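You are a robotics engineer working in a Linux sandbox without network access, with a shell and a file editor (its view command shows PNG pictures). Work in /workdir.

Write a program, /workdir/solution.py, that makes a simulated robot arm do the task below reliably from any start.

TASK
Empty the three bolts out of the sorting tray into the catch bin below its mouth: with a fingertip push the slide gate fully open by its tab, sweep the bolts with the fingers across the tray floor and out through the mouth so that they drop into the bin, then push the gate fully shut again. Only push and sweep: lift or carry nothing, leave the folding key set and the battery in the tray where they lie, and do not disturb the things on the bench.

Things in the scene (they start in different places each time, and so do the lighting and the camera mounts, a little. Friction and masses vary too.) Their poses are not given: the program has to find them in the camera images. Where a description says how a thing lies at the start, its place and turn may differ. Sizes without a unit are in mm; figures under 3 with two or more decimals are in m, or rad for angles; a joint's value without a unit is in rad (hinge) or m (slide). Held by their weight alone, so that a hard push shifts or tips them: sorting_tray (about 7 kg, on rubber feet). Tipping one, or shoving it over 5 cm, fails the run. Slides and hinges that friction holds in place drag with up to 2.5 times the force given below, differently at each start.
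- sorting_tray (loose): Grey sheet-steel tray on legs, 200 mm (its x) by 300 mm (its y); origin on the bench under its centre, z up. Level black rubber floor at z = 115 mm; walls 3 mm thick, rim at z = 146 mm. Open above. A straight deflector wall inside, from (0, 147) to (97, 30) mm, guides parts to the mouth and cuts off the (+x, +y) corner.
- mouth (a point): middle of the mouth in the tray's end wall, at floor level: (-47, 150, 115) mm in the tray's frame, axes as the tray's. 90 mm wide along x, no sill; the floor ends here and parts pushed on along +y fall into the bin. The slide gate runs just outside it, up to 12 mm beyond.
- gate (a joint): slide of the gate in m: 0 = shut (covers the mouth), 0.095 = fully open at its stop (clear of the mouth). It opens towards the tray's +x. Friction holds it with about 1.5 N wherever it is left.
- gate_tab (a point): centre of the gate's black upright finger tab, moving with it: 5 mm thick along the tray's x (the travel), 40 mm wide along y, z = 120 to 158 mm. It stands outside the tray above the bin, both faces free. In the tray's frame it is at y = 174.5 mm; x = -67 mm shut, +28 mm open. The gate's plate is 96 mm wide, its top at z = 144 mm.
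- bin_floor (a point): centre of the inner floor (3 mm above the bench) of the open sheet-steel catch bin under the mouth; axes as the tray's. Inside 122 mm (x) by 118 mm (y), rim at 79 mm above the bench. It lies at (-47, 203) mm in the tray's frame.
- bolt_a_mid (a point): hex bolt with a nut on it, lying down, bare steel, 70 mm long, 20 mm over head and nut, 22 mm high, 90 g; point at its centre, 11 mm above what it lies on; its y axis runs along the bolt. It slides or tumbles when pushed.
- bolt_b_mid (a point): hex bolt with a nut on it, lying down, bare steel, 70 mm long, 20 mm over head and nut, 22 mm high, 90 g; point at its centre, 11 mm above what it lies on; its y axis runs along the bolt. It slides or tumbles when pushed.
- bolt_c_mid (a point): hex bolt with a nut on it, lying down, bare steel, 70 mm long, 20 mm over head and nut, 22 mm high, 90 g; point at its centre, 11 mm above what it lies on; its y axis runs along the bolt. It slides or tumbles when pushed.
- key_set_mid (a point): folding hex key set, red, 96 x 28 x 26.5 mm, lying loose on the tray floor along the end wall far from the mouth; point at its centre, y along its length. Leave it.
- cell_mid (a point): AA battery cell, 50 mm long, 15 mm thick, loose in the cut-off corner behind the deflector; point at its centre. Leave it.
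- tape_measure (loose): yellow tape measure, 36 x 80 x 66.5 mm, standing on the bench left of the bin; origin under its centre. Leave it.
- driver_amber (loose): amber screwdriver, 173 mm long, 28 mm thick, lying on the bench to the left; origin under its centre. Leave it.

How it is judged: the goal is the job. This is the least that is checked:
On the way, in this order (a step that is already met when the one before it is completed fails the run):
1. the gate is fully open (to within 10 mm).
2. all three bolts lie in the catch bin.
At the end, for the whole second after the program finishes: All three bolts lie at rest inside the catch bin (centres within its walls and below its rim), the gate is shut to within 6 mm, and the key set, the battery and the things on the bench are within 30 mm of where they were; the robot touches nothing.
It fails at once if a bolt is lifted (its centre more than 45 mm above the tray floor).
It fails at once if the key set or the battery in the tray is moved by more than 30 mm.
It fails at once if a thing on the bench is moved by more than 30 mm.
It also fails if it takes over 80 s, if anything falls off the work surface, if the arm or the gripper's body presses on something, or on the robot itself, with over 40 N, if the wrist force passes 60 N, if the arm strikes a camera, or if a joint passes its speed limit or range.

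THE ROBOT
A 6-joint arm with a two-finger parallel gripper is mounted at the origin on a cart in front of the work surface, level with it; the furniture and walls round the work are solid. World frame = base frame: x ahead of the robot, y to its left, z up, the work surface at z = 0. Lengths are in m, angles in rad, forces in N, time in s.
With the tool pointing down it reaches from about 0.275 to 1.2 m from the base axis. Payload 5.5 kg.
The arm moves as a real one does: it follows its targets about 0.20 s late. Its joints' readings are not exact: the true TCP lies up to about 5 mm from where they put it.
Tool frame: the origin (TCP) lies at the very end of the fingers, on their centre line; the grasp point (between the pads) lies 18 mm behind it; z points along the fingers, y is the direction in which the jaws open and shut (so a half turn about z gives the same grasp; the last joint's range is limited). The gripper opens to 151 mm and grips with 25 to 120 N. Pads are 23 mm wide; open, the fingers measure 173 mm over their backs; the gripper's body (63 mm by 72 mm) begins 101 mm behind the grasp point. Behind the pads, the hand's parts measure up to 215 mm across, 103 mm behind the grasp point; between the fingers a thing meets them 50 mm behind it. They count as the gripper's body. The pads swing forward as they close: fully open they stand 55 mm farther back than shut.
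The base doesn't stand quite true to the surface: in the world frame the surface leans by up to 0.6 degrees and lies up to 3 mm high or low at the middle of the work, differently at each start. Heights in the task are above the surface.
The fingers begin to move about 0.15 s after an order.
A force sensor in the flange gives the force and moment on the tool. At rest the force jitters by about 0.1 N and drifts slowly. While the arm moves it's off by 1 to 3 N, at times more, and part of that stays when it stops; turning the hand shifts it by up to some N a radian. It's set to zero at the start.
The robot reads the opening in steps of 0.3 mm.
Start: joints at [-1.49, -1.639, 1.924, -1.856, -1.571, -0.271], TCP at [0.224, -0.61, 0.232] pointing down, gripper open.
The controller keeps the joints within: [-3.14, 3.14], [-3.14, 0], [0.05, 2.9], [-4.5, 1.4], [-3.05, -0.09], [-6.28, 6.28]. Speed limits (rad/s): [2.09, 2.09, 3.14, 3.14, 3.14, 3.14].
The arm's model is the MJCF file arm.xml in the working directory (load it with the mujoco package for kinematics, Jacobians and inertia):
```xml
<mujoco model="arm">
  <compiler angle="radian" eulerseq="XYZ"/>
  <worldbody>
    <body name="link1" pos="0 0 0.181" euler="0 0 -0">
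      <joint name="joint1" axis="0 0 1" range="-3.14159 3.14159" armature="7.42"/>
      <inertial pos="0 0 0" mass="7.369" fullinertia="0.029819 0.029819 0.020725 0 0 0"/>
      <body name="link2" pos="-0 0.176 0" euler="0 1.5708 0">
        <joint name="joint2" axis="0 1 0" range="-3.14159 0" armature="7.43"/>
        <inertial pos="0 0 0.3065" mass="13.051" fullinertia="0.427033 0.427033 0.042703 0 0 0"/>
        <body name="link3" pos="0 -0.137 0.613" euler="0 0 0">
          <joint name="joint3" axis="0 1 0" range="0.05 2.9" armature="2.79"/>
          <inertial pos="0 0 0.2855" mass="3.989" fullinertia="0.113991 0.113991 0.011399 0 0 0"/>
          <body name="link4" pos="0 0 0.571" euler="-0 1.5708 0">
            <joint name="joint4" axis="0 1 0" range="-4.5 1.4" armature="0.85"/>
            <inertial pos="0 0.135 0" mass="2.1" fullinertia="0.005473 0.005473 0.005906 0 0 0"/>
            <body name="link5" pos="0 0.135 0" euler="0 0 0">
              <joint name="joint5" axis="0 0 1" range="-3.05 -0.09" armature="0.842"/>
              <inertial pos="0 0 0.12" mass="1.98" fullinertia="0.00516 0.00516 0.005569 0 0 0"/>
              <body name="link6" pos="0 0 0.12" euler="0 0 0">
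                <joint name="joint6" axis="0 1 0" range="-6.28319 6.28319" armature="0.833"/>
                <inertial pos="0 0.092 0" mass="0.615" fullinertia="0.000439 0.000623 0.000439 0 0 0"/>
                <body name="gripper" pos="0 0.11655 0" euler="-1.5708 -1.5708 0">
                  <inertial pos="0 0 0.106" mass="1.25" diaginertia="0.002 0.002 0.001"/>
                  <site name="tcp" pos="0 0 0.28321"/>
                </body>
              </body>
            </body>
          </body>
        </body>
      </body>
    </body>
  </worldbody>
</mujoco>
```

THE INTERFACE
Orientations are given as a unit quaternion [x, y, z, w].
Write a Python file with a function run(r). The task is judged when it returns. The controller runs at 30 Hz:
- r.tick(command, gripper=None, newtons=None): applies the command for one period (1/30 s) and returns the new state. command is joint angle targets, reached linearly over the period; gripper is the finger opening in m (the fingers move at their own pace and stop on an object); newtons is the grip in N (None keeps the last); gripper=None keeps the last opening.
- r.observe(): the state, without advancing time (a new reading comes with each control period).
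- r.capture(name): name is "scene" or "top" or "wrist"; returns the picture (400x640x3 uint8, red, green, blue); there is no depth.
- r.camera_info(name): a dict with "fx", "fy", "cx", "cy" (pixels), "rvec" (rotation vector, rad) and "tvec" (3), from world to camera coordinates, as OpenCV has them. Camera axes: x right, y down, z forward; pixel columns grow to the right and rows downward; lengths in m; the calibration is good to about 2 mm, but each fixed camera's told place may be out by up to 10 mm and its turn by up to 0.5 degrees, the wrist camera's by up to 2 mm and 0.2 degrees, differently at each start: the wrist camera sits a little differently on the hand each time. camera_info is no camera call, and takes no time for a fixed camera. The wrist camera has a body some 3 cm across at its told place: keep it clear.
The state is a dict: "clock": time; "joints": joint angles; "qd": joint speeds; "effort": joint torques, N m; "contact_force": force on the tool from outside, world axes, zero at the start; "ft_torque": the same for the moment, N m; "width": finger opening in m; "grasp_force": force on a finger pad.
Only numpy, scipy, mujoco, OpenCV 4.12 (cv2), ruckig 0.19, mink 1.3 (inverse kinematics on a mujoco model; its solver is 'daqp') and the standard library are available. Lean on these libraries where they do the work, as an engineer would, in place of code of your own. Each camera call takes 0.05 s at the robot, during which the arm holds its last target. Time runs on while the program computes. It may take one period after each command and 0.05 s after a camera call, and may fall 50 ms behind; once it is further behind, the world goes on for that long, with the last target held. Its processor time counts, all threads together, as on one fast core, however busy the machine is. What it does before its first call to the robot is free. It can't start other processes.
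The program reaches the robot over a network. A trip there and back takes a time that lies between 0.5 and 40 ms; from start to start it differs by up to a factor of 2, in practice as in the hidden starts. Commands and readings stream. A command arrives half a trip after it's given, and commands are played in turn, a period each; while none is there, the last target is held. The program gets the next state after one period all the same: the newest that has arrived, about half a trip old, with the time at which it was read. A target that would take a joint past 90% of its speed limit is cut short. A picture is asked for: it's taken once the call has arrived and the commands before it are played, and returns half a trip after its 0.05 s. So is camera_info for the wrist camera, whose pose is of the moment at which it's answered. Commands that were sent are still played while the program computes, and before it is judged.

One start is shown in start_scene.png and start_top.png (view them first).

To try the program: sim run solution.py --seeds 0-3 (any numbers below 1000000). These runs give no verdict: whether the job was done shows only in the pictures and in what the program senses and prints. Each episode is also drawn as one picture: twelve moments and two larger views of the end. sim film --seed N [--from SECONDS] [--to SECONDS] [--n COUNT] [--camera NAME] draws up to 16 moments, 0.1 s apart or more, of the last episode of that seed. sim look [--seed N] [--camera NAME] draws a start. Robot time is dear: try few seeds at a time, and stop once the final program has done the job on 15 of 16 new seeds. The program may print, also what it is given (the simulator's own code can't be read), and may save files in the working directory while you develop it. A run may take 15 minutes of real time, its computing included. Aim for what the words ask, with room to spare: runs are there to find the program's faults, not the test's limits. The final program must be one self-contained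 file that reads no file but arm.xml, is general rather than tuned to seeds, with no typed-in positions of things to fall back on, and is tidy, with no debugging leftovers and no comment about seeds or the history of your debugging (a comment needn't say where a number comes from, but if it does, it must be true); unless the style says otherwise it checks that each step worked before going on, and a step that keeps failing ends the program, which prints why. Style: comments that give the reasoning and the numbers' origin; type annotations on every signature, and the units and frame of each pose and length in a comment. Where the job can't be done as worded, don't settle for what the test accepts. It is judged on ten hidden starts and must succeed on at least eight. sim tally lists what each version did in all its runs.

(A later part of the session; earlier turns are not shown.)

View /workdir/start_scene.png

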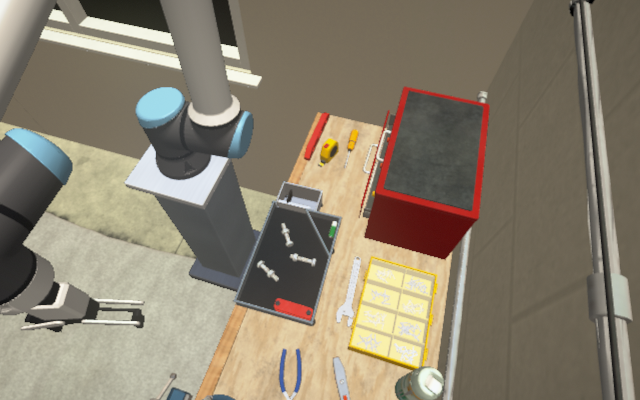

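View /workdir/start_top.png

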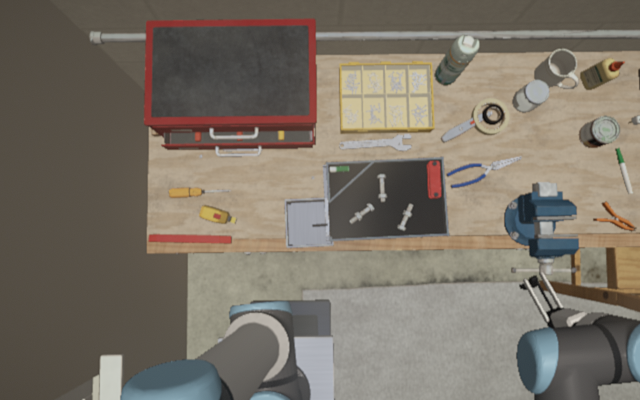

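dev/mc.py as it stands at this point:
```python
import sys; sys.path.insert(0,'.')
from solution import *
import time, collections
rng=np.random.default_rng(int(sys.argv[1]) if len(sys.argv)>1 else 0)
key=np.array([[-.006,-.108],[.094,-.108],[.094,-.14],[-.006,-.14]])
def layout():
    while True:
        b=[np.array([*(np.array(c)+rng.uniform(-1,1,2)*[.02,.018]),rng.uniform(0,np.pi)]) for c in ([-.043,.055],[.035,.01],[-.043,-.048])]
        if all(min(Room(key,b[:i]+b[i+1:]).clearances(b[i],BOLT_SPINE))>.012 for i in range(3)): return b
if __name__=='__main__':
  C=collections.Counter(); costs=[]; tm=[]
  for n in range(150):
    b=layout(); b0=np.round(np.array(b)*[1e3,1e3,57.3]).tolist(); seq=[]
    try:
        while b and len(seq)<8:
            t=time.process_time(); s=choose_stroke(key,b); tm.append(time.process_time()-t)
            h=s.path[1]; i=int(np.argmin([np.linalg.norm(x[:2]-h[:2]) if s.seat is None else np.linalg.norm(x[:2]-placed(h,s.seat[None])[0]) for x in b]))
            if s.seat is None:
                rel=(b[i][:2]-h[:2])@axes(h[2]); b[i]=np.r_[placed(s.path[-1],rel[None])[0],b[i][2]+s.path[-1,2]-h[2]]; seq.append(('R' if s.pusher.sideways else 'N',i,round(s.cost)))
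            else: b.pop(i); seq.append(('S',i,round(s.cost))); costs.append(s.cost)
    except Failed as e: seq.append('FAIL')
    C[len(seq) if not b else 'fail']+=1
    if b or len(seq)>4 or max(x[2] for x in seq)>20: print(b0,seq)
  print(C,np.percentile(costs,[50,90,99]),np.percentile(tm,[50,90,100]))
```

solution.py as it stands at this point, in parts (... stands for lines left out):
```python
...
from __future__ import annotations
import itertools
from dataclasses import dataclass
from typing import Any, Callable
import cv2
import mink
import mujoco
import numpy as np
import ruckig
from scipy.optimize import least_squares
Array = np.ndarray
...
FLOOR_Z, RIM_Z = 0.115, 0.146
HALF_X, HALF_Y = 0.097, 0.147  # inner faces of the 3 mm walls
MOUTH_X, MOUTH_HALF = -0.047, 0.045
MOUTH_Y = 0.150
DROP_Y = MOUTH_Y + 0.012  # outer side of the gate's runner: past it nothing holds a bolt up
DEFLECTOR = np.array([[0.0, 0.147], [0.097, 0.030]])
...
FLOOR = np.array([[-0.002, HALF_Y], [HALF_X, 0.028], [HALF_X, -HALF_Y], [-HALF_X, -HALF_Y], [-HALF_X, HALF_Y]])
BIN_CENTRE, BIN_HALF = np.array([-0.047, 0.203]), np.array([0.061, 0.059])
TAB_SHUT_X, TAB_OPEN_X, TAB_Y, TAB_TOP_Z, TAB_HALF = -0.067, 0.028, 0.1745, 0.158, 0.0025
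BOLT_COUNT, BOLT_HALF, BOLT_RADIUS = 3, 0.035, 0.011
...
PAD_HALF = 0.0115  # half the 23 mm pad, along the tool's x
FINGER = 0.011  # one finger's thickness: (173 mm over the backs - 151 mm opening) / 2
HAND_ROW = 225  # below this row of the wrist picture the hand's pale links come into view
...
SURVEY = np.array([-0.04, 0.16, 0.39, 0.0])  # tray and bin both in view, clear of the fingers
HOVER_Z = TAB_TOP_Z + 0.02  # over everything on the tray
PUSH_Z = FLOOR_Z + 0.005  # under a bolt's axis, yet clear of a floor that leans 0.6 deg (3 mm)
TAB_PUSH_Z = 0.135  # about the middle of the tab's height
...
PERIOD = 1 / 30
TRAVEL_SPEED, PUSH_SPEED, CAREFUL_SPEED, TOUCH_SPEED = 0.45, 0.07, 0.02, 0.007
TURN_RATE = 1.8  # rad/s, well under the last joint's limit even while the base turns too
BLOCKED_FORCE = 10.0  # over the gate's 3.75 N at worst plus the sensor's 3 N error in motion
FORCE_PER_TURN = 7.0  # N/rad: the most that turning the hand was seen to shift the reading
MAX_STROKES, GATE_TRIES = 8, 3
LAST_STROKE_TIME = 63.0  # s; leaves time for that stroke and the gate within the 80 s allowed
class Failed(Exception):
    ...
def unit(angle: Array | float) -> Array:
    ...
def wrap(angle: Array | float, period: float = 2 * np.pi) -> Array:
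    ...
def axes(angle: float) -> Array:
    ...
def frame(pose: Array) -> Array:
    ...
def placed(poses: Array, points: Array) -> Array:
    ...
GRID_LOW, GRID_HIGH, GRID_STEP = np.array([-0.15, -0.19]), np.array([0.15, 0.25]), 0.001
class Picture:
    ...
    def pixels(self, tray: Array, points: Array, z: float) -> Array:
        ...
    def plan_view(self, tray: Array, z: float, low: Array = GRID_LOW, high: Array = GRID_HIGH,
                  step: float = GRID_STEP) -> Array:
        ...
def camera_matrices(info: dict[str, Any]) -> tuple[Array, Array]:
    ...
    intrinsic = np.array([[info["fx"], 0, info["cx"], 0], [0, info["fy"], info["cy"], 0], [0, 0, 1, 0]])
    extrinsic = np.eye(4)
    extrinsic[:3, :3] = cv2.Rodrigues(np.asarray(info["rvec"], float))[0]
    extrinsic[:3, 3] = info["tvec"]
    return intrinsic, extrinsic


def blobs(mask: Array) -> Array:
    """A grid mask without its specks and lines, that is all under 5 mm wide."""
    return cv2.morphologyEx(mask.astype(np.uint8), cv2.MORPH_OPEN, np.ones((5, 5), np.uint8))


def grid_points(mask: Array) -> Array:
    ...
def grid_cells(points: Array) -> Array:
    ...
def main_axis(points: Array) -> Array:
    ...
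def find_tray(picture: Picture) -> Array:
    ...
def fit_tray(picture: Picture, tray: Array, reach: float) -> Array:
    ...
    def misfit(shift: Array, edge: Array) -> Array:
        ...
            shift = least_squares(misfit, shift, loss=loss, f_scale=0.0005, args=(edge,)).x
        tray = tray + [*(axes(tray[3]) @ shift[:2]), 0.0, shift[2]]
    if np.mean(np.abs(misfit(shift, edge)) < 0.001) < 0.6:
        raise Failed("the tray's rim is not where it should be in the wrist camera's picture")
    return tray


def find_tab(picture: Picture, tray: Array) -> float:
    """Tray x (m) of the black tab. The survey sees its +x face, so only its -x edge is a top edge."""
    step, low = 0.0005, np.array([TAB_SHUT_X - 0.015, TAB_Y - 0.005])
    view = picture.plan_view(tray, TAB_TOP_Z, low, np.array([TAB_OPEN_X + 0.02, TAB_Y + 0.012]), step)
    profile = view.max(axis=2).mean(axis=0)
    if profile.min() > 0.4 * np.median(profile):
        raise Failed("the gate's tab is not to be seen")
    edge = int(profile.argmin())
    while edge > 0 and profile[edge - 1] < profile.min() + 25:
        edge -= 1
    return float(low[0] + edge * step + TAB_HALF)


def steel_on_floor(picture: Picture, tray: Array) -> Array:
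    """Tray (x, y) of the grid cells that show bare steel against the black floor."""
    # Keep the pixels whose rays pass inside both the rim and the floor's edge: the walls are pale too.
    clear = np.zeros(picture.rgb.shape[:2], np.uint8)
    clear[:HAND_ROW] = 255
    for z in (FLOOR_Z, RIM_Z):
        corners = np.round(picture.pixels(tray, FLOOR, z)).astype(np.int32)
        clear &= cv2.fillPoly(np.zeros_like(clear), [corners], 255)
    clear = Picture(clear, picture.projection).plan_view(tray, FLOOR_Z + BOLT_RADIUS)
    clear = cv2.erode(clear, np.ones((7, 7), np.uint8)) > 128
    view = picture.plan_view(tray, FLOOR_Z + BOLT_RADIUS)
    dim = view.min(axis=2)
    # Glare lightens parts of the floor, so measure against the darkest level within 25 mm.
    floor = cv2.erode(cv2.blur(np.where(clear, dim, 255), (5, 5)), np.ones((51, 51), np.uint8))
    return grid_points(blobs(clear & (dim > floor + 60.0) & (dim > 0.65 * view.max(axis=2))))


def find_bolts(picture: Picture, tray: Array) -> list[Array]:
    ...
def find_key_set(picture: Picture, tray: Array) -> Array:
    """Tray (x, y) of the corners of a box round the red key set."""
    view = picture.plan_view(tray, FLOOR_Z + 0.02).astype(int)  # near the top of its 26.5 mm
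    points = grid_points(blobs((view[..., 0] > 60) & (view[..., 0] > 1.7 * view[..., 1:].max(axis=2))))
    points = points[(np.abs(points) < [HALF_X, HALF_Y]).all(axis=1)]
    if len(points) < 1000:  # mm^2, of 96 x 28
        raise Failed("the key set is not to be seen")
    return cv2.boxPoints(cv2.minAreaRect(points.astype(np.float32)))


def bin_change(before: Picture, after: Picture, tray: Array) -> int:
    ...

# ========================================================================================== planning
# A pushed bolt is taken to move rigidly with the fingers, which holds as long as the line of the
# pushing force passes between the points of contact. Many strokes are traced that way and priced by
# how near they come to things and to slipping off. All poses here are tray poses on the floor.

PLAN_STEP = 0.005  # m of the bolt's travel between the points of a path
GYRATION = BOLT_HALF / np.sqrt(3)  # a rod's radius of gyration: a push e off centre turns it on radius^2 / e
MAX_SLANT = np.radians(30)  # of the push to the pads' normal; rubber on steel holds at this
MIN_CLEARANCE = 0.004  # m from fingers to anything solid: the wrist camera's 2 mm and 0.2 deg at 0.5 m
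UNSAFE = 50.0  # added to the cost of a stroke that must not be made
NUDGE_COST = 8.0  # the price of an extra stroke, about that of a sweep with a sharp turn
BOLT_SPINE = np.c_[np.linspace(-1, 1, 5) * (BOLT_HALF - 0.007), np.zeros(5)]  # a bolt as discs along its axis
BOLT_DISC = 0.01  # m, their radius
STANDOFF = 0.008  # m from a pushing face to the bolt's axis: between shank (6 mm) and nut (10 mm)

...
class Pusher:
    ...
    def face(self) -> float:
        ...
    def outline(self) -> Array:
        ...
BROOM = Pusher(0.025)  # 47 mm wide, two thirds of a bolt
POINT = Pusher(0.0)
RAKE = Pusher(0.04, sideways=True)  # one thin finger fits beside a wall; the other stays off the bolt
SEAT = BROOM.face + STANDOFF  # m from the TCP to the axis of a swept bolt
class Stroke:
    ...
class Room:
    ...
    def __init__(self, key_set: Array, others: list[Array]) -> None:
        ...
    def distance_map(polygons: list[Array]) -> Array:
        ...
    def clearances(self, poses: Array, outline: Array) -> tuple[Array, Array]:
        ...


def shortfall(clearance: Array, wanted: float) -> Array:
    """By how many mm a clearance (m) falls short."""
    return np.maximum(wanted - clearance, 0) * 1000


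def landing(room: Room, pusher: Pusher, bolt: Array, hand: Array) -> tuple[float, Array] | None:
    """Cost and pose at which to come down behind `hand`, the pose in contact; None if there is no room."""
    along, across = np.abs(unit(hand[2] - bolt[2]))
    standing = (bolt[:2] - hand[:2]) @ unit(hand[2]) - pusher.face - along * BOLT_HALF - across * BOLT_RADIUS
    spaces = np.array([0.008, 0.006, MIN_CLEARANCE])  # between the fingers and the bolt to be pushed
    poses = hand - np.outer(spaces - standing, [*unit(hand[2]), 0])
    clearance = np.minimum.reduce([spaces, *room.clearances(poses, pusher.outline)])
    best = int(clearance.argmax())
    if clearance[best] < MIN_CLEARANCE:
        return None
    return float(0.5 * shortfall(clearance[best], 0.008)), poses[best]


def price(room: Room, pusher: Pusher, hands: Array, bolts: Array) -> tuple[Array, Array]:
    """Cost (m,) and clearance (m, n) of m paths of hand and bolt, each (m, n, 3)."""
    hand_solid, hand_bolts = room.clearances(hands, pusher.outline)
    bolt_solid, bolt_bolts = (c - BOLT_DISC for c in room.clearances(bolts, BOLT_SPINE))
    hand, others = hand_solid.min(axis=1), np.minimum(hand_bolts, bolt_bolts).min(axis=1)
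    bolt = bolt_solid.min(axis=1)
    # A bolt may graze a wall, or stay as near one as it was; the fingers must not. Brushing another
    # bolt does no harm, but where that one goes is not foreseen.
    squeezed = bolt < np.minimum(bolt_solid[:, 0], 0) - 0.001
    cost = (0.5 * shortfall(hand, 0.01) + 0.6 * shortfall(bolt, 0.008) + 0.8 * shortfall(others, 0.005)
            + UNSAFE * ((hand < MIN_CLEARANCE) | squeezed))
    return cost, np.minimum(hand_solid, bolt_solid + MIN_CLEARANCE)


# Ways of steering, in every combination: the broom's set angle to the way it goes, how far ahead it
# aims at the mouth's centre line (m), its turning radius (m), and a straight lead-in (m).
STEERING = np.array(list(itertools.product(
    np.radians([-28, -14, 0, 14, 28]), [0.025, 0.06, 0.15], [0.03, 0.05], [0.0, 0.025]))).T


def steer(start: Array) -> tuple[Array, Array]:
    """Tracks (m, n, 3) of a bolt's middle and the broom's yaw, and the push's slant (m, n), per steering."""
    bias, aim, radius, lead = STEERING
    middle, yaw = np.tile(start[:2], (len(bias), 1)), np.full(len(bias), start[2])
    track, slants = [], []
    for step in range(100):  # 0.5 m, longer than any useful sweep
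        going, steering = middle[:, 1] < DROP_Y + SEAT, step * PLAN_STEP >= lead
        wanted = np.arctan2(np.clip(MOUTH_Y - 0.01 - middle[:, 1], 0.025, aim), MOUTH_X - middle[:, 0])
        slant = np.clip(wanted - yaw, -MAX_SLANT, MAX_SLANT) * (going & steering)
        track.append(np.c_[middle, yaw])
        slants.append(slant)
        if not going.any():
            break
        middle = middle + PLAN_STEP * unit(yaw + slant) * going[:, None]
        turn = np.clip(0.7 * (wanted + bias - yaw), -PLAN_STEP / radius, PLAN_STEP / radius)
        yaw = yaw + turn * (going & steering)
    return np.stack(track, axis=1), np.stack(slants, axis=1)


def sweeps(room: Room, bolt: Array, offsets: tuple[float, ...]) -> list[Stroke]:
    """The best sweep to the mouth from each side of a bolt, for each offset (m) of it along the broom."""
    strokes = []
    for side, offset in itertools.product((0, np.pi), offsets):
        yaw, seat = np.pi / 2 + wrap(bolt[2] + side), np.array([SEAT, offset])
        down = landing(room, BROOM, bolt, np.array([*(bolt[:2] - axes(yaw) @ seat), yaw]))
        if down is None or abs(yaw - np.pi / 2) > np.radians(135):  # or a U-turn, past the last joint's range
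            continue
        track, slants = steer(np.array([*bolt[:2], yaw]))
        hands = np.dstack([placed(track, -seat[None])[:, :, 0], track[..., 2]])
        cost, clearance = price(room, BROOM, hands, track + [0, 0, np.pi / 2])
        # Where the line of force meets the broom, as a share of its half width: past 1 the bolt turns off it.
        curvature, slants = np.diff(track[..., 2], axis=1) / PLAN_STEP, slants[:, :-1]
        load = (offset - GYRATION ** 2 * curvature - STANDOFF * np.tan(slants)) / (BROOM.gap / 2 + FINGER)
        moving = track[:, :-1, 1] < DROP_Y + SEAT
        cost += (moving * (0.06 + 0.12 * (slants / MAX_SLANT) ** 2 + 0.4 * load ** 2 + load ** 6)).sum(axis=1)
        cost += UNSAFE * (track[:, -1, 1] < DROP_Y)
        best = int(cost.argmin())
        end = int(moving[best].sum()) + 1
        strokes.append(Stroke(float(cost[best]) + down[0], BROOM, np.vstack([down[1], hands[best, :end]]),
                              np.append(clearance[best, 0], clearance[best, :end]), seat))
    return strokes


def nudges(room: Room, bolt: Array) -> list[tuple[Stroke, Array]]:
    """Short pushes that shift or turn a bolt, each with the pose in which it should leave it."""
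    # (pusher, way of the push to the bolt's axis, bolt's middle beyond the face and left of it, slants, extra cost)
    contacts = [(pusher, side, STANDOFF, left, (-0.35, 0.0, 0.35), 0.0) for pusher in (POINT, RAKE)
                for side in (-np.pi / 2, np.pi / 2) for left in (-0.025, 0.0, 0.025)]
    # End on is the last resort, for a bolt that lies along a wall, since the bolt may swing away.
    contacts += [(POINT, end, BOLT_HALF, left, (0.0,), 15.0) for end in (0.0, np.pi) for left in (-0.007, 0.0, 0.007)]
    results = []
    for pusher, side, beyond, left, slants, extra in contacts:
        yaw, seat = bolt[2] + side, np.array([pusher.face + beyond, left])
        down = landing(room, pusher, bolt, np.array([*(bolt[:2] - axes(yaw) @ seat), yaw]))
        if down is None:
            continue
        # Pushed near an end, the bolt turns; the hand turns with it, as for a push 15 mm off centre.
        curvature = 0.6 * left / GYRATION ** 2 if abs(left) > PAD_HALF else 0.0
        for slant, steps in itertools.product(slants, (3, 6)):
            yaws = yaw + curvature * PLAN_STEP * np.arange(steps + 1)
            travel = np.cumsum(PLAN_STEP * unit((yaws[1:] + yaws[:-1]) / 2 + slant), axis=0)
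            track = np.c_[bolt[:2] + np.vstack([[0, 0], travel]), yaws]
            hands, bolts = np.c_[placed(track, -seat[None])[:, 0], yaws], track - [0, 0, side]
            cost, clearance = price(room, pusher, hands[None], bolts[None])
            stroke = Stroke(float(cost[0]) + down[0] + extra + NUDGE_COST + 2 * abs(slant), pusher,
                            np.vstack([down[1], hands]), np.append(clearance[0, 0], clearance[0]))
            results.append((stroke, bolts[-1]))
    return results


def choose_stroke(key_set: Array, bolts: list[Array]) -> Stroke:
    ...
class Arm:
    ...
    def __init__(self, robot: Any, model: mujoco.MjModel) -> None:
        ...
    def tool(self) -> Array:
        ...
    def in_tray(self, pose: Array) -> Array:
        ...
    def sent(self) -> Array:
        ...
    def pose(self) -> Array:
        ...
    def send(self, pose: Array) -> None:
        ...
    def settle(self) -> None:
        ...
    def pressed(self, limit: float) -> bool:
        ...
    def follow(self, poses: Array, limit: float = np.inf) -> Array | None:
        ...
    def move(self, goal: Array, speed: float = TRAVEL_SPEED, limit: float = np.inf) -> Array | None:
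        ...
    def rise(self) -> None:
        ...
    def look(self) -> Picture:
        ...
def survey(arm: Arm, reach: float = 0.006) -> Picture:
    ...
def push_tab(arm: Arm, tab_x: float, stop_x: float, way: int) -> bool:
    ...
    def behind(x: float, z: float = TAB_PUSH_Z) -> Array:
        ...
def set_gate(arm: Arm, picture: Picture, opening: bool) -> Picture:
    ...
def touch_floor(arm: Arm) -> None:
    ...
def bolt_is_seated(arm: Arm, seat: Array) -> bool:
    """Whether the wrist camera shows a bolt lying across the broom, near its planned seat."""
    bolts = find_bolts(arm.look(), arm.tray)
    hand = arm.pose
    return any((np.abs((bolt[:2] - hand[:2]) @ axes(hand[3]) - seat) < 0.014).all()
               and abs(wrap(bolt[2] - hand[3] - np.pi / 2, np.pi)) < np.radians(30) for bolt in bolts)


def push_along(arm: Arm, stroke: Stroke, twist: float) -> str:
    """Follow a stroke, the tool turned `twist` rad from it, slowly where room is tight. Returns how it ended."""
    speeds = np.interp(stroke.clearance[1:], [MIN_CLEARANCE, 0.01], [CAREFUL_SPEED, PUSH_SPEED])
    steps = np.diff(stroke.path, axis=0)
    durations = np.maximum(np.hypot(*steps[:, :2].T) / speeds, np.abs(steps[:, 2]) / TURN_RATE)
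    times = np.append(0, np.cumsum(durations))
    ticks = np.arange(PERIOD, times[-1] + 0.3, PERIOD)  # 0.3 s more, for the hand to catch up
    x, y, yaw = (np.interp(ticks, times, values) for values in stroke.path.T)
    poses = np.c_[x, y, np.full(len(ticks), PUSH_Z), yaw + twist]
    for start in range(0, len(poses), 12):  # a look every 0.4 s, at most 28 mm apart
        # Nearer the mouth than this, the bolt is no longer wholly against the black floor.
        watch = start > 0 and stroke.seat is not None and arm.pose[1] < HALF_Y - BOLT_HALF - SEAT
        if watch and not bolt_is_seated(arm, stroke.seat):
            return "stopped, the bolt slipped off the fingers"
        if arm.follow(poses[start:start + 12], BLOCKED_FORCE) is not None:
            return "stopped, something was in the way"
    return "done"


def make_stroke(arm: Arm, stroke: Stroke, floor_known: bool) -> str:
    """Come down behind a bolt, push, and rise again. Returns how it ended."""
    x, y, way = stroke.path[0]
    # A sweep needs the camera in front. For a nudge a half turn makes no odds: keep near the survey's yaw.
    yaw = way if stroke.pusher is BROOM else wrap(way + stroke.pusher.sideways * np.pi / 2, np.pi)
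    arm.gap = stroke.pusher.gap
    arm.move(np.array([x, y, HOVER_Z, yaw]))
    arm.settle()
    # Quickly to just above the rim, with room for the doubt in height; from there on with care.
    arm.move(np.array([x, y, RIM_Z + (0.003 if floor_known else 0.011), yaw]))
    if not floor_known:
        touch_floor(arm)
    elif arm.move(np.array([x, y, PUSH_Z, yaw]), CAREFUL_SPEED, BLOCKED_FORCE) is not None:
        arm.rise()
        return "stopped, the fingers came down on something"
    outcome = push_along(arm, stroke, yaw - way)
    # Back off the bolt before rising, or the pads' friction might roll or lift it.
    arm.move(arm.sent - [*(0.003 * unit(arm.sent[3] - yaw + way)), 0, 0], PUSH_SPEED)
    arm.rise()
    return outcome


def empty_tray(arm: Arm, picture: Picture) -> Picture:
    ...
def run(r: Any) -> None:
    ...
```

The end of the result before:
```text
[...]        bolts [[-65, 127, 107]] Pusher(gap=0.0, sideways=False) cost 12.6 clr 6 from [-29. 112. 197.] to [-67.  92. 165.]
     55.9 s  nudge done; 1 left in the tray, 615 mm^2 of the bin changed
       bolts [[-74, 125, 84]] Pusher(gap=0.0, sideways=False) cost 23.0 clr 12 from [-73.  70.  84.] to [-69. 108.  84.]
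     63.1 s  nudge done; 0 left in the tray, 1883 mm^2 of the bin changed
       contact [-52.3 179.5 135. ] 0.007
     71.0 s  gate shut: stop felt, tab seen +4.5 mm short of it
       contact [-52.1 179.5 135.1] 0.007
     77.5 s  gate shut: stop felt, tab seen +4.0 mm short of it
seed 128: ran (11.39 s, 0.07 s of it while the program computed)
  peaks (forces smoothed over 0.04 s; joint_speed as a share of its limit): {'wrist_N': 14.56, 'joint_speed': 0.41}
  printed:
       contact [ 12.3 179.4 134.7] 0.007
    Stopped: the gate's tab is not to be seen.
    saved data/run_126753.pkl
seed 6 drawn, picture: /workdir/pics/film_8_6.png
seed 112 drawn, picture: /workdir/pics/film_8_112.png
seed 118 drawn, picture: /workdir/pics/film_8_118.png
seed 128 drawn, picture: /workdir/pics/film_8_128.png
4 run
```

```bash
cd /workdir; python3 - <<'E'
import pickle,cv2,numpy as np
T=[]
for f,idx in (('150057',(1,2,-1)),('91862',(1,2,-1)),('126753',(1,2,2))):
    P=pickle.load(open(f'data/run_{f}.pkl','rb'))['pics']
    T.append(np.hstack([cv2.resize(P[i][1][60:200,230:360],None,fx=3,fy=3,interpolation=cv2.INTER_CUBIC) for i in idx]))
cv2.imwrite('m1.png',np.vstack(T)[...,::-1])
E
sim film --seed 118 --from 43 --to 47.5 --n 16 --camera wrist
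```

View /workdir/m1.png

```text
picture: /workdir/pics/part_0_118.png
```

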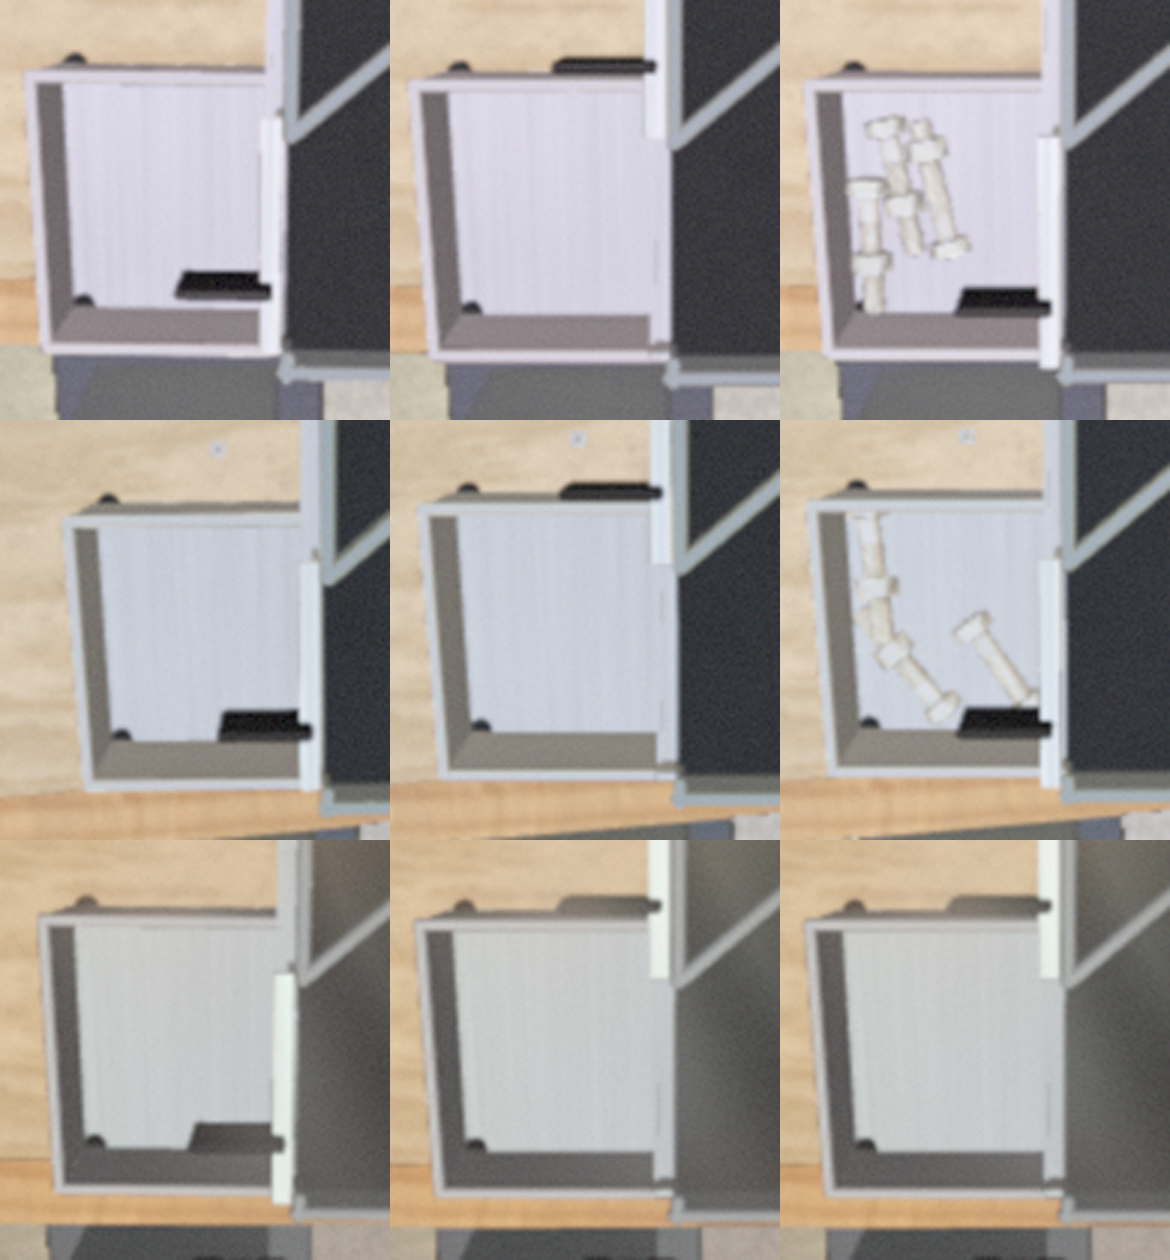

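View /workdir/pics/part_0_118.png

```bash
cd /workdir; python3 - <<'E'
import pickle,cv2,numpy as np
P=pickle.load(open(f'data/run_126753.pkl','rb'))['pics']
cv2.imwrite('m1.png',np.hstack([P[0][1],P[2][1]])[...,::-1])
E
```

View /workdir/m1.png

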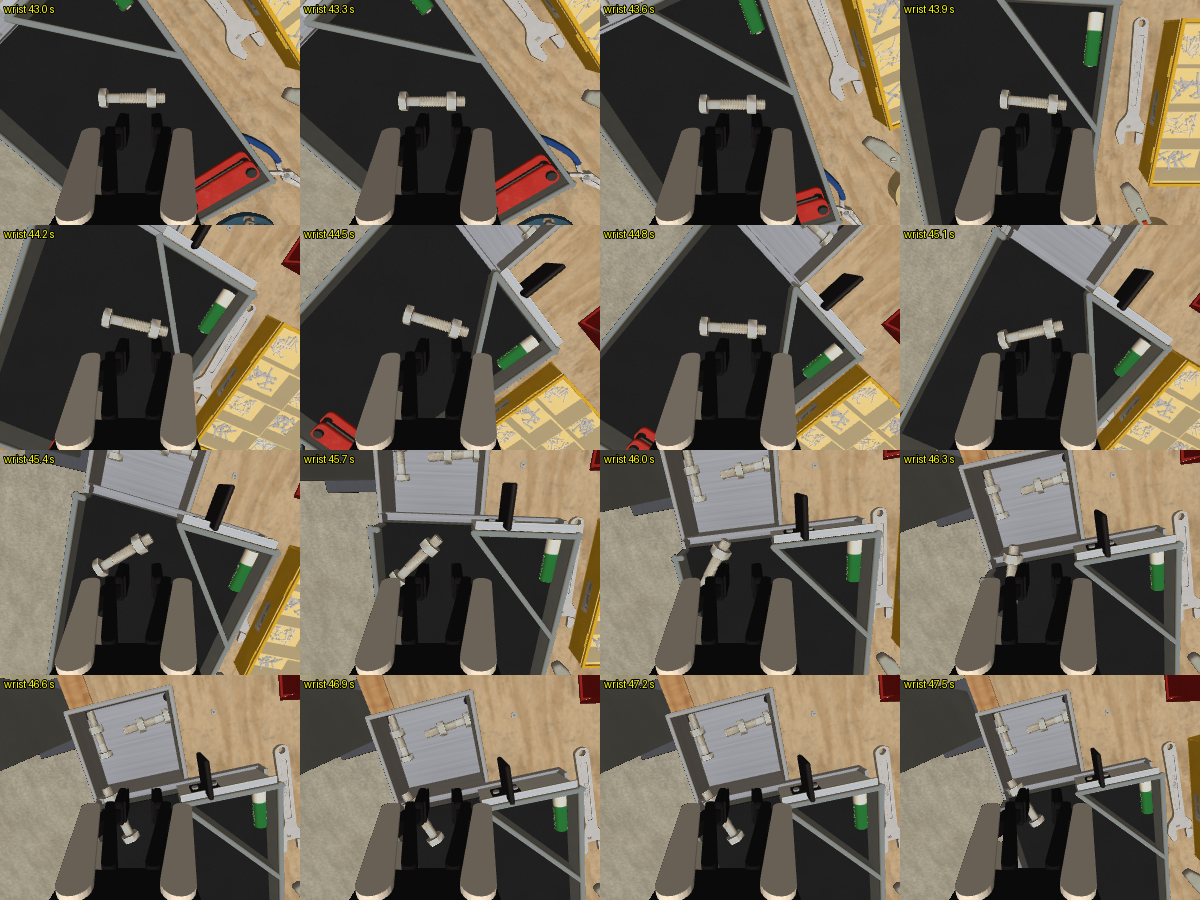

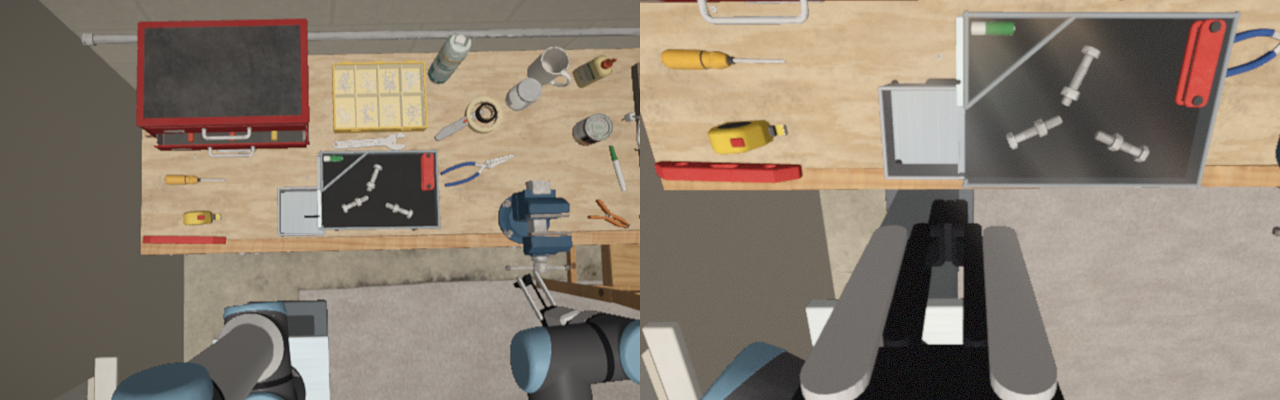

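```bash
cd /workdir; python3 - <<'E'
s=open('solution.py').read()
def rep(a,b):
    global s
    assert s.count(a)==1,(s.count(a),a); s=s.replace(a,b)
a=s.index("def find_tab("); b=s.index("def steel_on_floor")
s=s[:a]+'''def find_tab(picture: Picture, tray: Array) -> float:
    """Tray x (m) of the black tab. Only local contrast is used, since glare can make black look grey."""
    xs = np.arange(TAB_SHUT_X - 0.008, TAB_OPEN_X + 0.008, 0.0005)
    grey = picture.rgb.max(axis=2).astype(np.float32)

    def level(dx: tuple[float, float], y: tuple[float, float], z: float) -> Array:
        """Mean brightness, for a tab at each of xs, of the patch at height z spanning dx from it and y."""
        patch = np.array(list(itertools.product(np.linspace(*dx, 4), np.linspace(*y, 8))))
        pixels = picture.pixels(tray, patch + np.outer(xs, [1, 0])[:, None], z)
        return cv2.remap(grey, pixels.astype(np.float32), None, cv2.INTER_LINEAR).mean(axis=1)

    # The survey sees the tab's +x face, whose lower edge stands against the pale bin or bench...
    span, bottom = (TAB_Y - 0.008, TAB_Y + 0.015), 0.12
    edge = level((TAB_HALF, TAB_HALF + 0.003), span, bottom) - level((TAB_HALF - 0.003, TAB_HALF), span, bottom)
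    # ...and the inner end of its top, a dark nick in the gate's white plate.
    span = (TAB_Y - 0.02, TAB_Y - 0.016)
    nick = level((-0.007, -0.004), span, TAB_TOP_Z) - level((-0.002, 0.002), span, TAB_TOP_Z)
    contrast = np.minimum(edge, nick) + edge
    if contrast.max() < 40:
        raise Failed("the gate's tab is not to be seen")
    return float(xs[contrast.argmax()])


'''+s[b:]
rep('''    # Glare lightens parts of the floor, so measure against the darkest level within 25 mm.
    floor = cv2.erode(cv2.blur(np.where(clear, dim, 255), (5, 5)), np.ones((51, 51), np.uint8))
    return grid_points(blobs(clear & (dim > floor + 60.0) & (dim > 0.65 * view.max(axis=2))))''',
'''    # Glare lightens parts of the picture, so measure against the floor's own level there: what is left
    # when everything narrower than 45 mm is taken out. Steel is a quarter of the way from that to white.
    floor = cv2.morphologyEx(cv2.blur(np.where(clear, dim, 255), (5, 5)), cv2.MORPH_OPEN, np.ones((45, 45), np.uint8))
    return grid_points(blobs(clear & (dim > 0.75 * floor + 0.25 * 255) & (redness(view) < RED)))''')
rep('''def blobs(''','''RED = 40  # the key set's redness is over 100 without glare; steel's and rubber's is under 25


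def redness(rgb: Array) -> Array:
    """By how many grey levels red exceeds green."""
    return rgb[..., 0].astype(int) - rgb[..., 1]


def blobs(''')
rep('''    view = picture.plan_view(tray, FLOOR_Z + 0.02).astype(int)  # near the top of its 26.5 mm
    points = grid_points(blobs((view[..., 0] > 60) & (view[..., 0] > 1.7 * view[..., 1:].max(axis=2))))
    points = points[(np.abs(points) < [HALF_X, HALF_Y]).all(axis=1)]
''','''    view = picture.plan_view(tray, FLOOR_Z + 0.02)  # near the top of its 26.5 mm
    floor = cv2.fillPoly(np.zeros(view.shape[:2], np.uint8), [grid_cells(FLOOR)], 1)
    _, labels, stats, _ = cv2.connectedComponentsWithStats(blobs((redness(view) > RED) & (floor > 0)))
    points = grid_points(labels == 1 + np.append(stats[1:, cv2.CC_STAT_AREA], 0).argmax())
''')
rep('''GYRATION = BOLT_HALF / np.sqrt(3)  # a rod's radius of gyration: a push e off centre turns it on radius^2 / e
MAX_SLANT = np.radians(30)  # of the push to the pads' normal; rubber on steel holds at this
''','''FEET = np.array([-0.029, 0.029])  # m along a bolt: it rests on head and nut, at worst this far apart
TURN_RADIUS = 0.035  # m, the tightest turn: about a point beyond either foot, so both slide forwards
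MAX_SLANT = np.radians(30)  # of the push to the pads' normal; bolts were seen to hold at this
''')
rep("[0.025, 0.06, 0.15], [0.03, 0.05]","[0.025, 0.06, 0.15], [TURN_RADIUS, 0.06]")
rep('''        slant = np.clip(wanted - yaw, -MAX_SLANT, MAX_SLANT) * (going & steering)
''','''        turn = np.clip(0.5 * (wanted + bias - yaw), -PLAN_STEP / radius, PLAN_STEP / radius) * (going & steering)
        most = MAX_SLANT * (1 - 0.7 * np.abs(turn) * TURN_RADIUS / PLAN_STEP)  # a turning bolt bears less slant
        slant = np.clip(wanted - yaw, -most, most) * (going & steering)
''')
rep('''        middle = middle + PLAN_STEP * unit(yaw + slant) * going[:, None]
        turn = np.clip(0.7 * (wanted + bias - yaw), -PLAN_STEP / radius, PLAN_STEP / radius)
        yaw = yaw + turn * (going & steering)
    return np.stack(track, axis=1), np.stack(slants, axis=1)
''','''        middle, yaw = middle + PLAN_STEP * unit(yaw + turn / 2 + slant) * going[:, None], yaw + turn
    return np.stack(track, axis=1), np.stack(slants, axis=1)


def strain(curvature: Array, slant: Array, offset: float) -> Array:
    """Cost of one step for how near it brings a bolt, seated `offset` m to the left, to leaving the broom."""
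    # The push must balance the friction at the two feet, each of which opposes that foot's own sliding.
    sliding = np.arctan2(np.sin(slant)[..., None], np.cos(slant)[..., None] - curvature[..., None] * FEET)
    ahead, left = np.cos(sliding).sum(axis=-1), np.sin(sliding).sum(axis=-1)
    meets_broom = offset + (np.cos(sliding) @ FEET - STANDOFF * left) / ahead
    tipping = meets_broom / (BROOM.gap / 2 + FINGER)  # past 1 the bolt turns about a finger's edge
    skidding = left / ahead  # past the pads' friction, taken as 1, it slides along them
    return 0.8 * tipping ** 2 + 4 * tipping ** 6 + 0.6 * skidding ** 2 + 20e-5 * curvature ** 2
''')
rep('''        # Where the line of force meets the broom, as a share of its half width: past 1 the bolt turns off it.
        curvature, slants = np.diff(track[..., 2], axis=1) / PLAN_STEP, slants[:, :-1]
        load = (offset - GYRATION ** 2 * curvature - STANDOFF * np.tan(slants)) / (BROOM.gap / 2 + FINGER)
        moving = track[:, :-1, 1] < DROP_Y + SEAT
        cost += (moving * (0.06 + 0.12 * (slants / MAX_SLANT) ** 2 + 0.4 * load ** 2 + load ** 6)).sum(axis=1)
''','''        curvature, moving = np.diff(track[..., 2], axis=1) / PLAN_STEP, track[:, :-1, 1] < DROP_Y + SEAT
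        cost += (moving * (0.06 + strain(curvature, slants[:, :-1], offset))).sum(axis=1)
''')
rep("20e-5 *","2e-4 *")
rep('''        # Pushed near an end, the bolt turns; the hand turns with it, as for a push 15 mm off centre.
        curvature = 0.6 * left / GYRATION ** 2 if abs(left) > PAD_HALF else 0.0
''','''        # Pushed near one end, the bolt pivots about its far foot, and the hand turns with it.
        curvature = np.sign(left) / FEET[1] if abs(left) > PAD_HALF else 0.0
''')
# landing clearance drives the descent speed
rep('''-> tuple[float, Array] | None:
    """Cost and pose at which to come down behind `hand`, the pose in contact; None if there is no room."""''',
'''-> tuple[Array, float] | None:
    """Pose at which to come down behind `hand`, the pose in contact, and its clearance; None if too tight."""''')
rep('''    if clearance[best] < MIN_CLEARANCE:
        return None
    return float(0.5 * shortfall(clearance[best], 0.008)), poses[best]
''','''    return (poses[best], float(clearance[best])) if clearance[best] >= MIN_CLEARANCE else None


def with_landing(stroke: Stroke, pose: Array, clearance: float) -> Stroke:
    """A stroke that starts in contact, with its landing put in front."""
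    return Stroke(stroke.cost + float(0.5 * shortfall(clearance, 0.008)), stroke.pusher,
                  np.vstack([pose, stroke.path]), np.append(clearance, stroke.clearance), stroke.seat)
''')
rep('''        strokes.append(Stroke(float(cost[best]) + down[0], BROOM, np.vstack([down[1], hands[best, :end]]),
                              np.append(clearance[best, 0], clearance[best, :end]), seat))
''','''        strokes.append(with_landing(Stroke(cost[best], BROOM, hands[best, :end], clearance[best, :end], seat), *down))
''')
rep('''            stroke = Stroke(float(cost[0]) + down[0] + extra + NUDGE_COST + 2 * abs(slant), pusher,
                            np.vstack([down[1], hands]), np.append(clearance[0, 0], clearance[0]))
            results.append((stroke, bolts[-1]))
''','''            stroke = Stroke(cost[0] + extra + NUDGE_COST + 2 * abs(slant), pusher, hands, clearance[0])
            results.append((with_landing(stroke, *down), bolts[-1]))
''')
rep('''    speeds = np.interp(stroke.clearance[1:], [MIN_CLEARANCE, 0.01], [CAREFUL_SPEED, PUSH_SPEED])
    steps = np.diff(stroke.path, axis=0)
    durations = np.maximum(np.hypot(*steps[:, :2].T) / speeds,''','''    steps = np.diff(stroke.path, axis=0)
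    durations = np.maximum(np.hypot(*steps[:, :2].T) / safe_speed(stroke.clearance[1:]),''')
rep('''def push_along(''','''def safe_speed(clearance: Array) -> Array:
    """Speed (m/s) for a clearance (m): slow enough to survive a knock where errors could cause one."""
    return np.interp(clearance, [MIN_CLEARANCE + 0.001, 0.01], [CAREFUL_SPEED, PUSH_SPEED])


def push_along(''')
rep("elif arm.move(np.array([x, y, PUSH_Z, yaw]), CAREFUL_SPEED,","elif arm.move(np.array([x, y, PUSH_Z, yaw]), safe_speed(stroke.clearance[0]),")
rep("< np.radians(30) for bolt","< np.radians(25) for bolt")
open('solution.py','w').write(s)
E
sed -i 's/\[14,14,30\]/[14,14,25]/' dev/go.py
cat > dev/vis.py <<'E'
import sys; sys.path.insert(0,'.')
from solution import *
import pickle,glob
m=mujoco.MjModel.from_xml_path('arm.xml'); C=mink.Configuration(m)
def tool(q): C.update(q); return C.get_transform_frame_to_world('tcp','site').as_matrix()
def surveys(f):
    d=pickle.load(open(f,'rb')); K,E=camera_matrices(d['info']['wrist']); T=E@tool(d['log'][0][1]['joints'])
    Kt,Et=camera_matrices(d['info']['top']); top=Picture(d['pics'][0][1],Kt@Et)
    return d,top,[Picture(im,K@T@np.linalg.inv(tool(s['joints']))) for n,im,s in d['pics'][1:] if tool(s['joints'])[2,3]>.3]
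def veil(p,rng,centre,amp):
    y,x=np.mgrid[:400,:640]; a=rng.uniform(0,np.pi); u=(x-centre[0])*np.cos(a)+(y-centre[1])*np.sin(a); v=-(x-centre[0])*np.sin(a)+(y-centre[1])*np.cos(a)
    w=(amp*np.exp(-(u/rng.uniform(60,150))**2-(v/rng.uniform(25,60))**2))[...,None]
    return Picture((p.rgb*(1-w)+w*np.array([225,205,180])).astype('uint8'),p.projection)
if __name__=='__main__':
  rng=np.random.default_rng(0)
  for f in sorted(glob.glob('data/run_*')):
    d,top,P=surveys(f); tr0=find_tray(top); tr=fit_tray(P[0],tr0,.025)
    print(f,np.round((tr-tr0)*1e3),[(round(1e3*find_tab(p,tr),1),len(find_bolts(p,tr))) for p in P],np.round(np.ptp(find_key_set(P[0],tr),axis=0)*1e3))
    for k in range(int(sys.argv[1])):
        i=rng.integers(len(P)); c=rng.uniform([260,20],[590,190]); amp=rng.uniform(.3,.55); p=veil(P[i],rng,c,amp)
        try:
            t0=find_tray(veil(top,rng,rng.uniform([300,150],[450,250]),amp))
            t=fit_tray(p,t0,.025); b=find_bolts(p,t); b0=find_bolts(P[i],tr)
            e=[abs(t-tr)[:2].max(),abs(find_tab(p,t)-find_tab(P[i],tr)),max([min(np.linalg.norm(x[:2]-y[:2]) for y in b0) for x in b],default=0) if len(b)==len(b0) else 1,abs(find_key_set(p,t).mean(0)-find_key_set(P[i],tr).mean(0)).max()]
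            if max(e)>.002: print('   ',i,c.round(),round(amp,2),np.round(np.array(e)*1e3,1))
        except Failed as x: print('   ',i,c.round(),round(amp,2),x)
E
python3 dev/vis.py 25; OMP_NUM_THREADS=1 python3 dev/mc.py
python3 - <<'E'
import sys; sys.path[:0]=['.','dev']
from vis import *
d,_,_=surveys('data/run_91862.pkl')
for q,s in d['log'][::2]:
    if 4.4<s['clock']<8.4: print(round(s['clock'],2),np.round(tool(s['joints'])[:3,3]*1e3,1),np.round(s['contact_force'],1))
E
```

```text
data/run_113725.pkl [-7. -2.  0. 13.] [(-67.0, 3), (28.0, 3), (28.0, 2), (28.0, 1), (28.0, 0), (-68.5, 0)] [98. 41.]
data/run_126753.pkl [ -1.  -6.   0. -10.] [(-67.0, 3), (28.0, 3)] [98. 45.]
    1 [273.  53.] 0.54 the tray is not to be seen in the top camera's picture
data/run_150057.pkl [  0.  -3.   0. -13.] [(-64.0, 3), (28.0, 3), (28.5, 2), (28.0, 1), (28.0, 0), (-69.0, 0), (-69.0, 0), (-69.0, 0)] [99. 42.]
data/run_91862.pkl [ -5. -15.   0.  10.] [(-64.5, 3), (25.5, 3), (26.0, 3), (25.5, 2), (25.5, 1), (26.0, 0), (-70.0, 0)] [98. 42.]
    4 [431. 171.] 0.39 [1.6 2.  1.5 1.5]
    3 [356. 184.] 0.46 [1.8 2.5 1.9 1.5]
    6 [532. 136.] 0.53 [1.5 2.  0.  1.5]
    1 [381. 166.] 0.42 [1.6 2.5 2.1 1. ]
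    2 [340.  30.] 0.45 [2.9 3.  4.2 3. ]
[[-33.0, 40.0, 77.0], [31.0, -1.0, 169.0], [-59.0, -66.0, 58.0]] [('N', 0, 8), ('S', 0, 8), ('S', 0, 7), ('N', 0, 8), ('S', 0, 4)]
[[-58.0, 52.0, 112.0], [30.0, 18.0, 42.0], [-57.0, -39.0, 120.0]] [('S', 1, 9), ('R', 0, 8), ('S', 0, 2), ('N', 0, 8), ('S', 0, 3)]
[[-63.0, 48.0, 72.0], [54.0, -5.0, 141.0], [-44.0, -61.0, 66.0]] [('R', 0, 8), ('S', 0, 2), ('S', 1, 11), ('N', 0, 8), ('S', 0, 6)]
[[-57.0, 40.0, 133.0], [49.0, 24.0, 92.0], [-57.0, -58.0, 82.0]] [('R', 0, 8), ('S', 0, 2), ('R', 0, 8), ('S', 0, 4), ('R', 0, 8), ('S', 0, 6)]
[[-56.0, 65.0, 49.0], [38.0, 15.0, 36.0], [-62.0, -30.0, 147.0]] [('N', 0, 8), ('S', 0, 2), ('S', 0, 5), ('N', 0, 12), ('S', 0, 3)]
[[-53.0, 47.0, 68.0], [53.0, 5.0, 78.0], [-51.0, -31.0, 66.0]] [('R', 0, 9), ('S', 0, 4), ('S', 0, 10), ('N', 0, 8), ('S', 0, 3)]
[[-62.0, 61.0, 74.0], [51.0, 23.0, 96.0], [-48.0, -40.0, 128.0]] [('R', 0, 9), ('S', 0, 2), ('S', 1, 7), ('R', 0, 8), ('S', 0, 4)]
[[-39.0, 38.0, 61.0], [15.0, 9.0, 109.0], [-59.0, -57.0, 145.0]] [('N', 0, 9), ('S', 0, 2), ('S', 0, 6), ('N', 0, 10), ('S', 0, 3)]
[[-57.0, 48.0, 123.0], [43.0, 17.0, 138.0], [-60.0, -62.0, 154.0]] [('N', 0, 8), ('S', 0, 2), ('S', 1, 12), ('R', 0, 8), ('S', 0, 4)]
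[[-37.0, 49.0, 101.0], [16.0, 12.0, 154.0], [-60.0, -52.0, 30.0]] [('S', 0, 23), ('S', 0, 7), ('S', 0, 9)]
Counter({3: 82, 4: 59, 5: 8, 6: 1}) [ 5.1905971 10.2949119 14.8117672] [0.11732402 0.6054593  4.30566787]
4.42 [ 471.3 -121.7  156. ] [-0.8  0.5 -0. ]
4.48 [ 471.3 -121.7  153.4] [-1.   0.4 -0.6]
4.55 [ 471.3 -121.7  150.7] [-0.7  1.2  0.6]
4.62 [ 471.3 -121.7  148.1] [-0.6  0.8 -0.1]
4.68 [ 471.3 -121.7  145.4] [-0.8  0.8  0.6]
4.75 [ 471.3 -121.7  142.7] [-0.7  0.5  1.1]
4.82 [ 471.3 -121.7  140.1] [-1.2  0.5  0.1]
4.88 [ 471.3 -121.7  137.9] [-0.8  0.9 -0.1]
4.95 [ 471.3 -121.7  136.5] [-1.1  0.3  0. ]
5.02 [ 471.3 -121.6  135.7] [-1.3  0.9 -0. ]
5.08 [ 471.3 -121.7  135.4] [-0.6  0.6  0.1]
5.15 [ 471.4 -121.6  135.2] [-1.4  0.2  0.2]
5.22 [ 472.1 -121.7  135.1] [-1.9  0.2  0.1]
5.28 [ 474.  -121.9  135. ] [-4.9  0.8  1.2]
5.35 [ 477.1 -122.2  135. ] [-4.5  1.1  1. ]
5.42 [ 481.  -122.6  135. ] [-3.8  1.6  1.8]
5.48 [ 485.2 -123.   135. ] [-4.   1.1  2.1]
5.55 [ 489.7 -123.4  135.1] [-4.   1.6  3.2]
5.62 [ 494.2 -123.9  135. ] [-3.6  1.2  3. ]
5.68 [ 498.9 -124.3  135.1] [-4.7  1.2  3.4]
5.75 [ 503.5 -124.8  135.1] [-4.1  1.6  3.4]
5.82 [ 508.1 -125.2  135.1] [-4.   0.8  3.2]
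5.88 [ 512.7 -125.7  135.1] [-4.2  0.7  2.9]
5.95 [ 517.4 -126.2  135.1] [-4.3  0.9  2.9]
6.02 [ 522.  -126.6  135.1] [-3.7 -0.2  3.7]
6.08 [ 526.7 -127.   135.1] [-3.7  0.1  4. ]
6.15 [ 531.3 -127.5  135.1] [-4.3  1.1  3.8]
6.22 [ 536.  -127.9  135.1] [-4.6  0.9  2.9]
6.28 [ 540.6 -128.4  135.1] [-4.5  0.3  3.9]
6.35 [ 545.3 -128.8  135.1] [-3.9  0.4  3. ]
6.42 [ 549.8 -129.3  135.1] [-4.5  0.6  2.4]
6.48 [ 553.6 -129.6  135.1] [-3.6  0.6  2.9]
6.55 [ 556.  -129.8  135.2] [-3.7  0.2  3.1]
6.62 [ 557.4 -130.   135.1] [-3.8  0.   2.7]
6.68 [ 558.1 -130.   135. ] [-3.8  0.1  2.7]
6.75 [ 558.5 -130.1  135.1] [-3.9  0.3  2.6]
6.82 [ 558.7 -130.1  135. ] [-4.1 -0.3  2.8]
6.88 [ 559.1 -130.1  135.1] [-4.1 -0.7  3.1]
6.95 [ 559.5 -130.2  135. ] [-4.   0.2  3. ]
7.02 [ 559.9 -130.2  135.1] [-4.1 -0.1  3. ]
7.08 [ 560.3 -130.3  135.1] [-3.7  0.2  2.8]
7.15 [ 560.8 -130.3  135.1] [-3.2  0.3  2.9]
7.22 [ 561.2 -130.3  135.1] [-4.2  0.6  3.5]
7.28 [ 561.7 -130.4  135.1] [-3.5  0.5  3.1]
7.35 [ 562.2 -130.4  135. ] [-3.6  0.   3. ]
7.42 [ 562.6 -130.5  135.1] [-3.7  0.2  2.8]
7.48 [ 563.1 -130.5  135.1] [-3.6 -0.1  3. ]
7.55 [ 563.5 -130.5  135.1] [-6.8  0.3  4.6]
7.62 [ 563.7 -130.6  135. ] [-12.1   1.1   9.2]
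7.68 [ 563.7 -130.6  135. ] [-11.5   1.5   9.6]
7.75 [ 563.4 -130.6  135. ] [-4.4  0.5  3.6]
7.82 [ 562.7 -130.6  135.1] [-0.7  0.7  0.1]
7.88 [ 561.2 -130.4  135.1] [-0.8  0.5 -0.1]
7.95 [ 559.7 -130.3  135. ] [-1.4  0.3 -0.2]
8.02 [ 558.8 -130.2  135.1] [-1.   0.8  0.2]
8.08 [ 558.2 -130.   135.8] [-1.1  0.6 -0.7]
8.15 [ 557.8 -130.   138.7] [-1.7  0.4 -1.5]
8.22 [ 557.7 -129.9  144.6] [-0.8  0.7 -1.1]
8.28 [ 557.8 -130.   153. ] [-0.8  0.1 -1.3]
8.35 [ 558.  -130.2  161.9] [-0.4  0.5  0.6]
```

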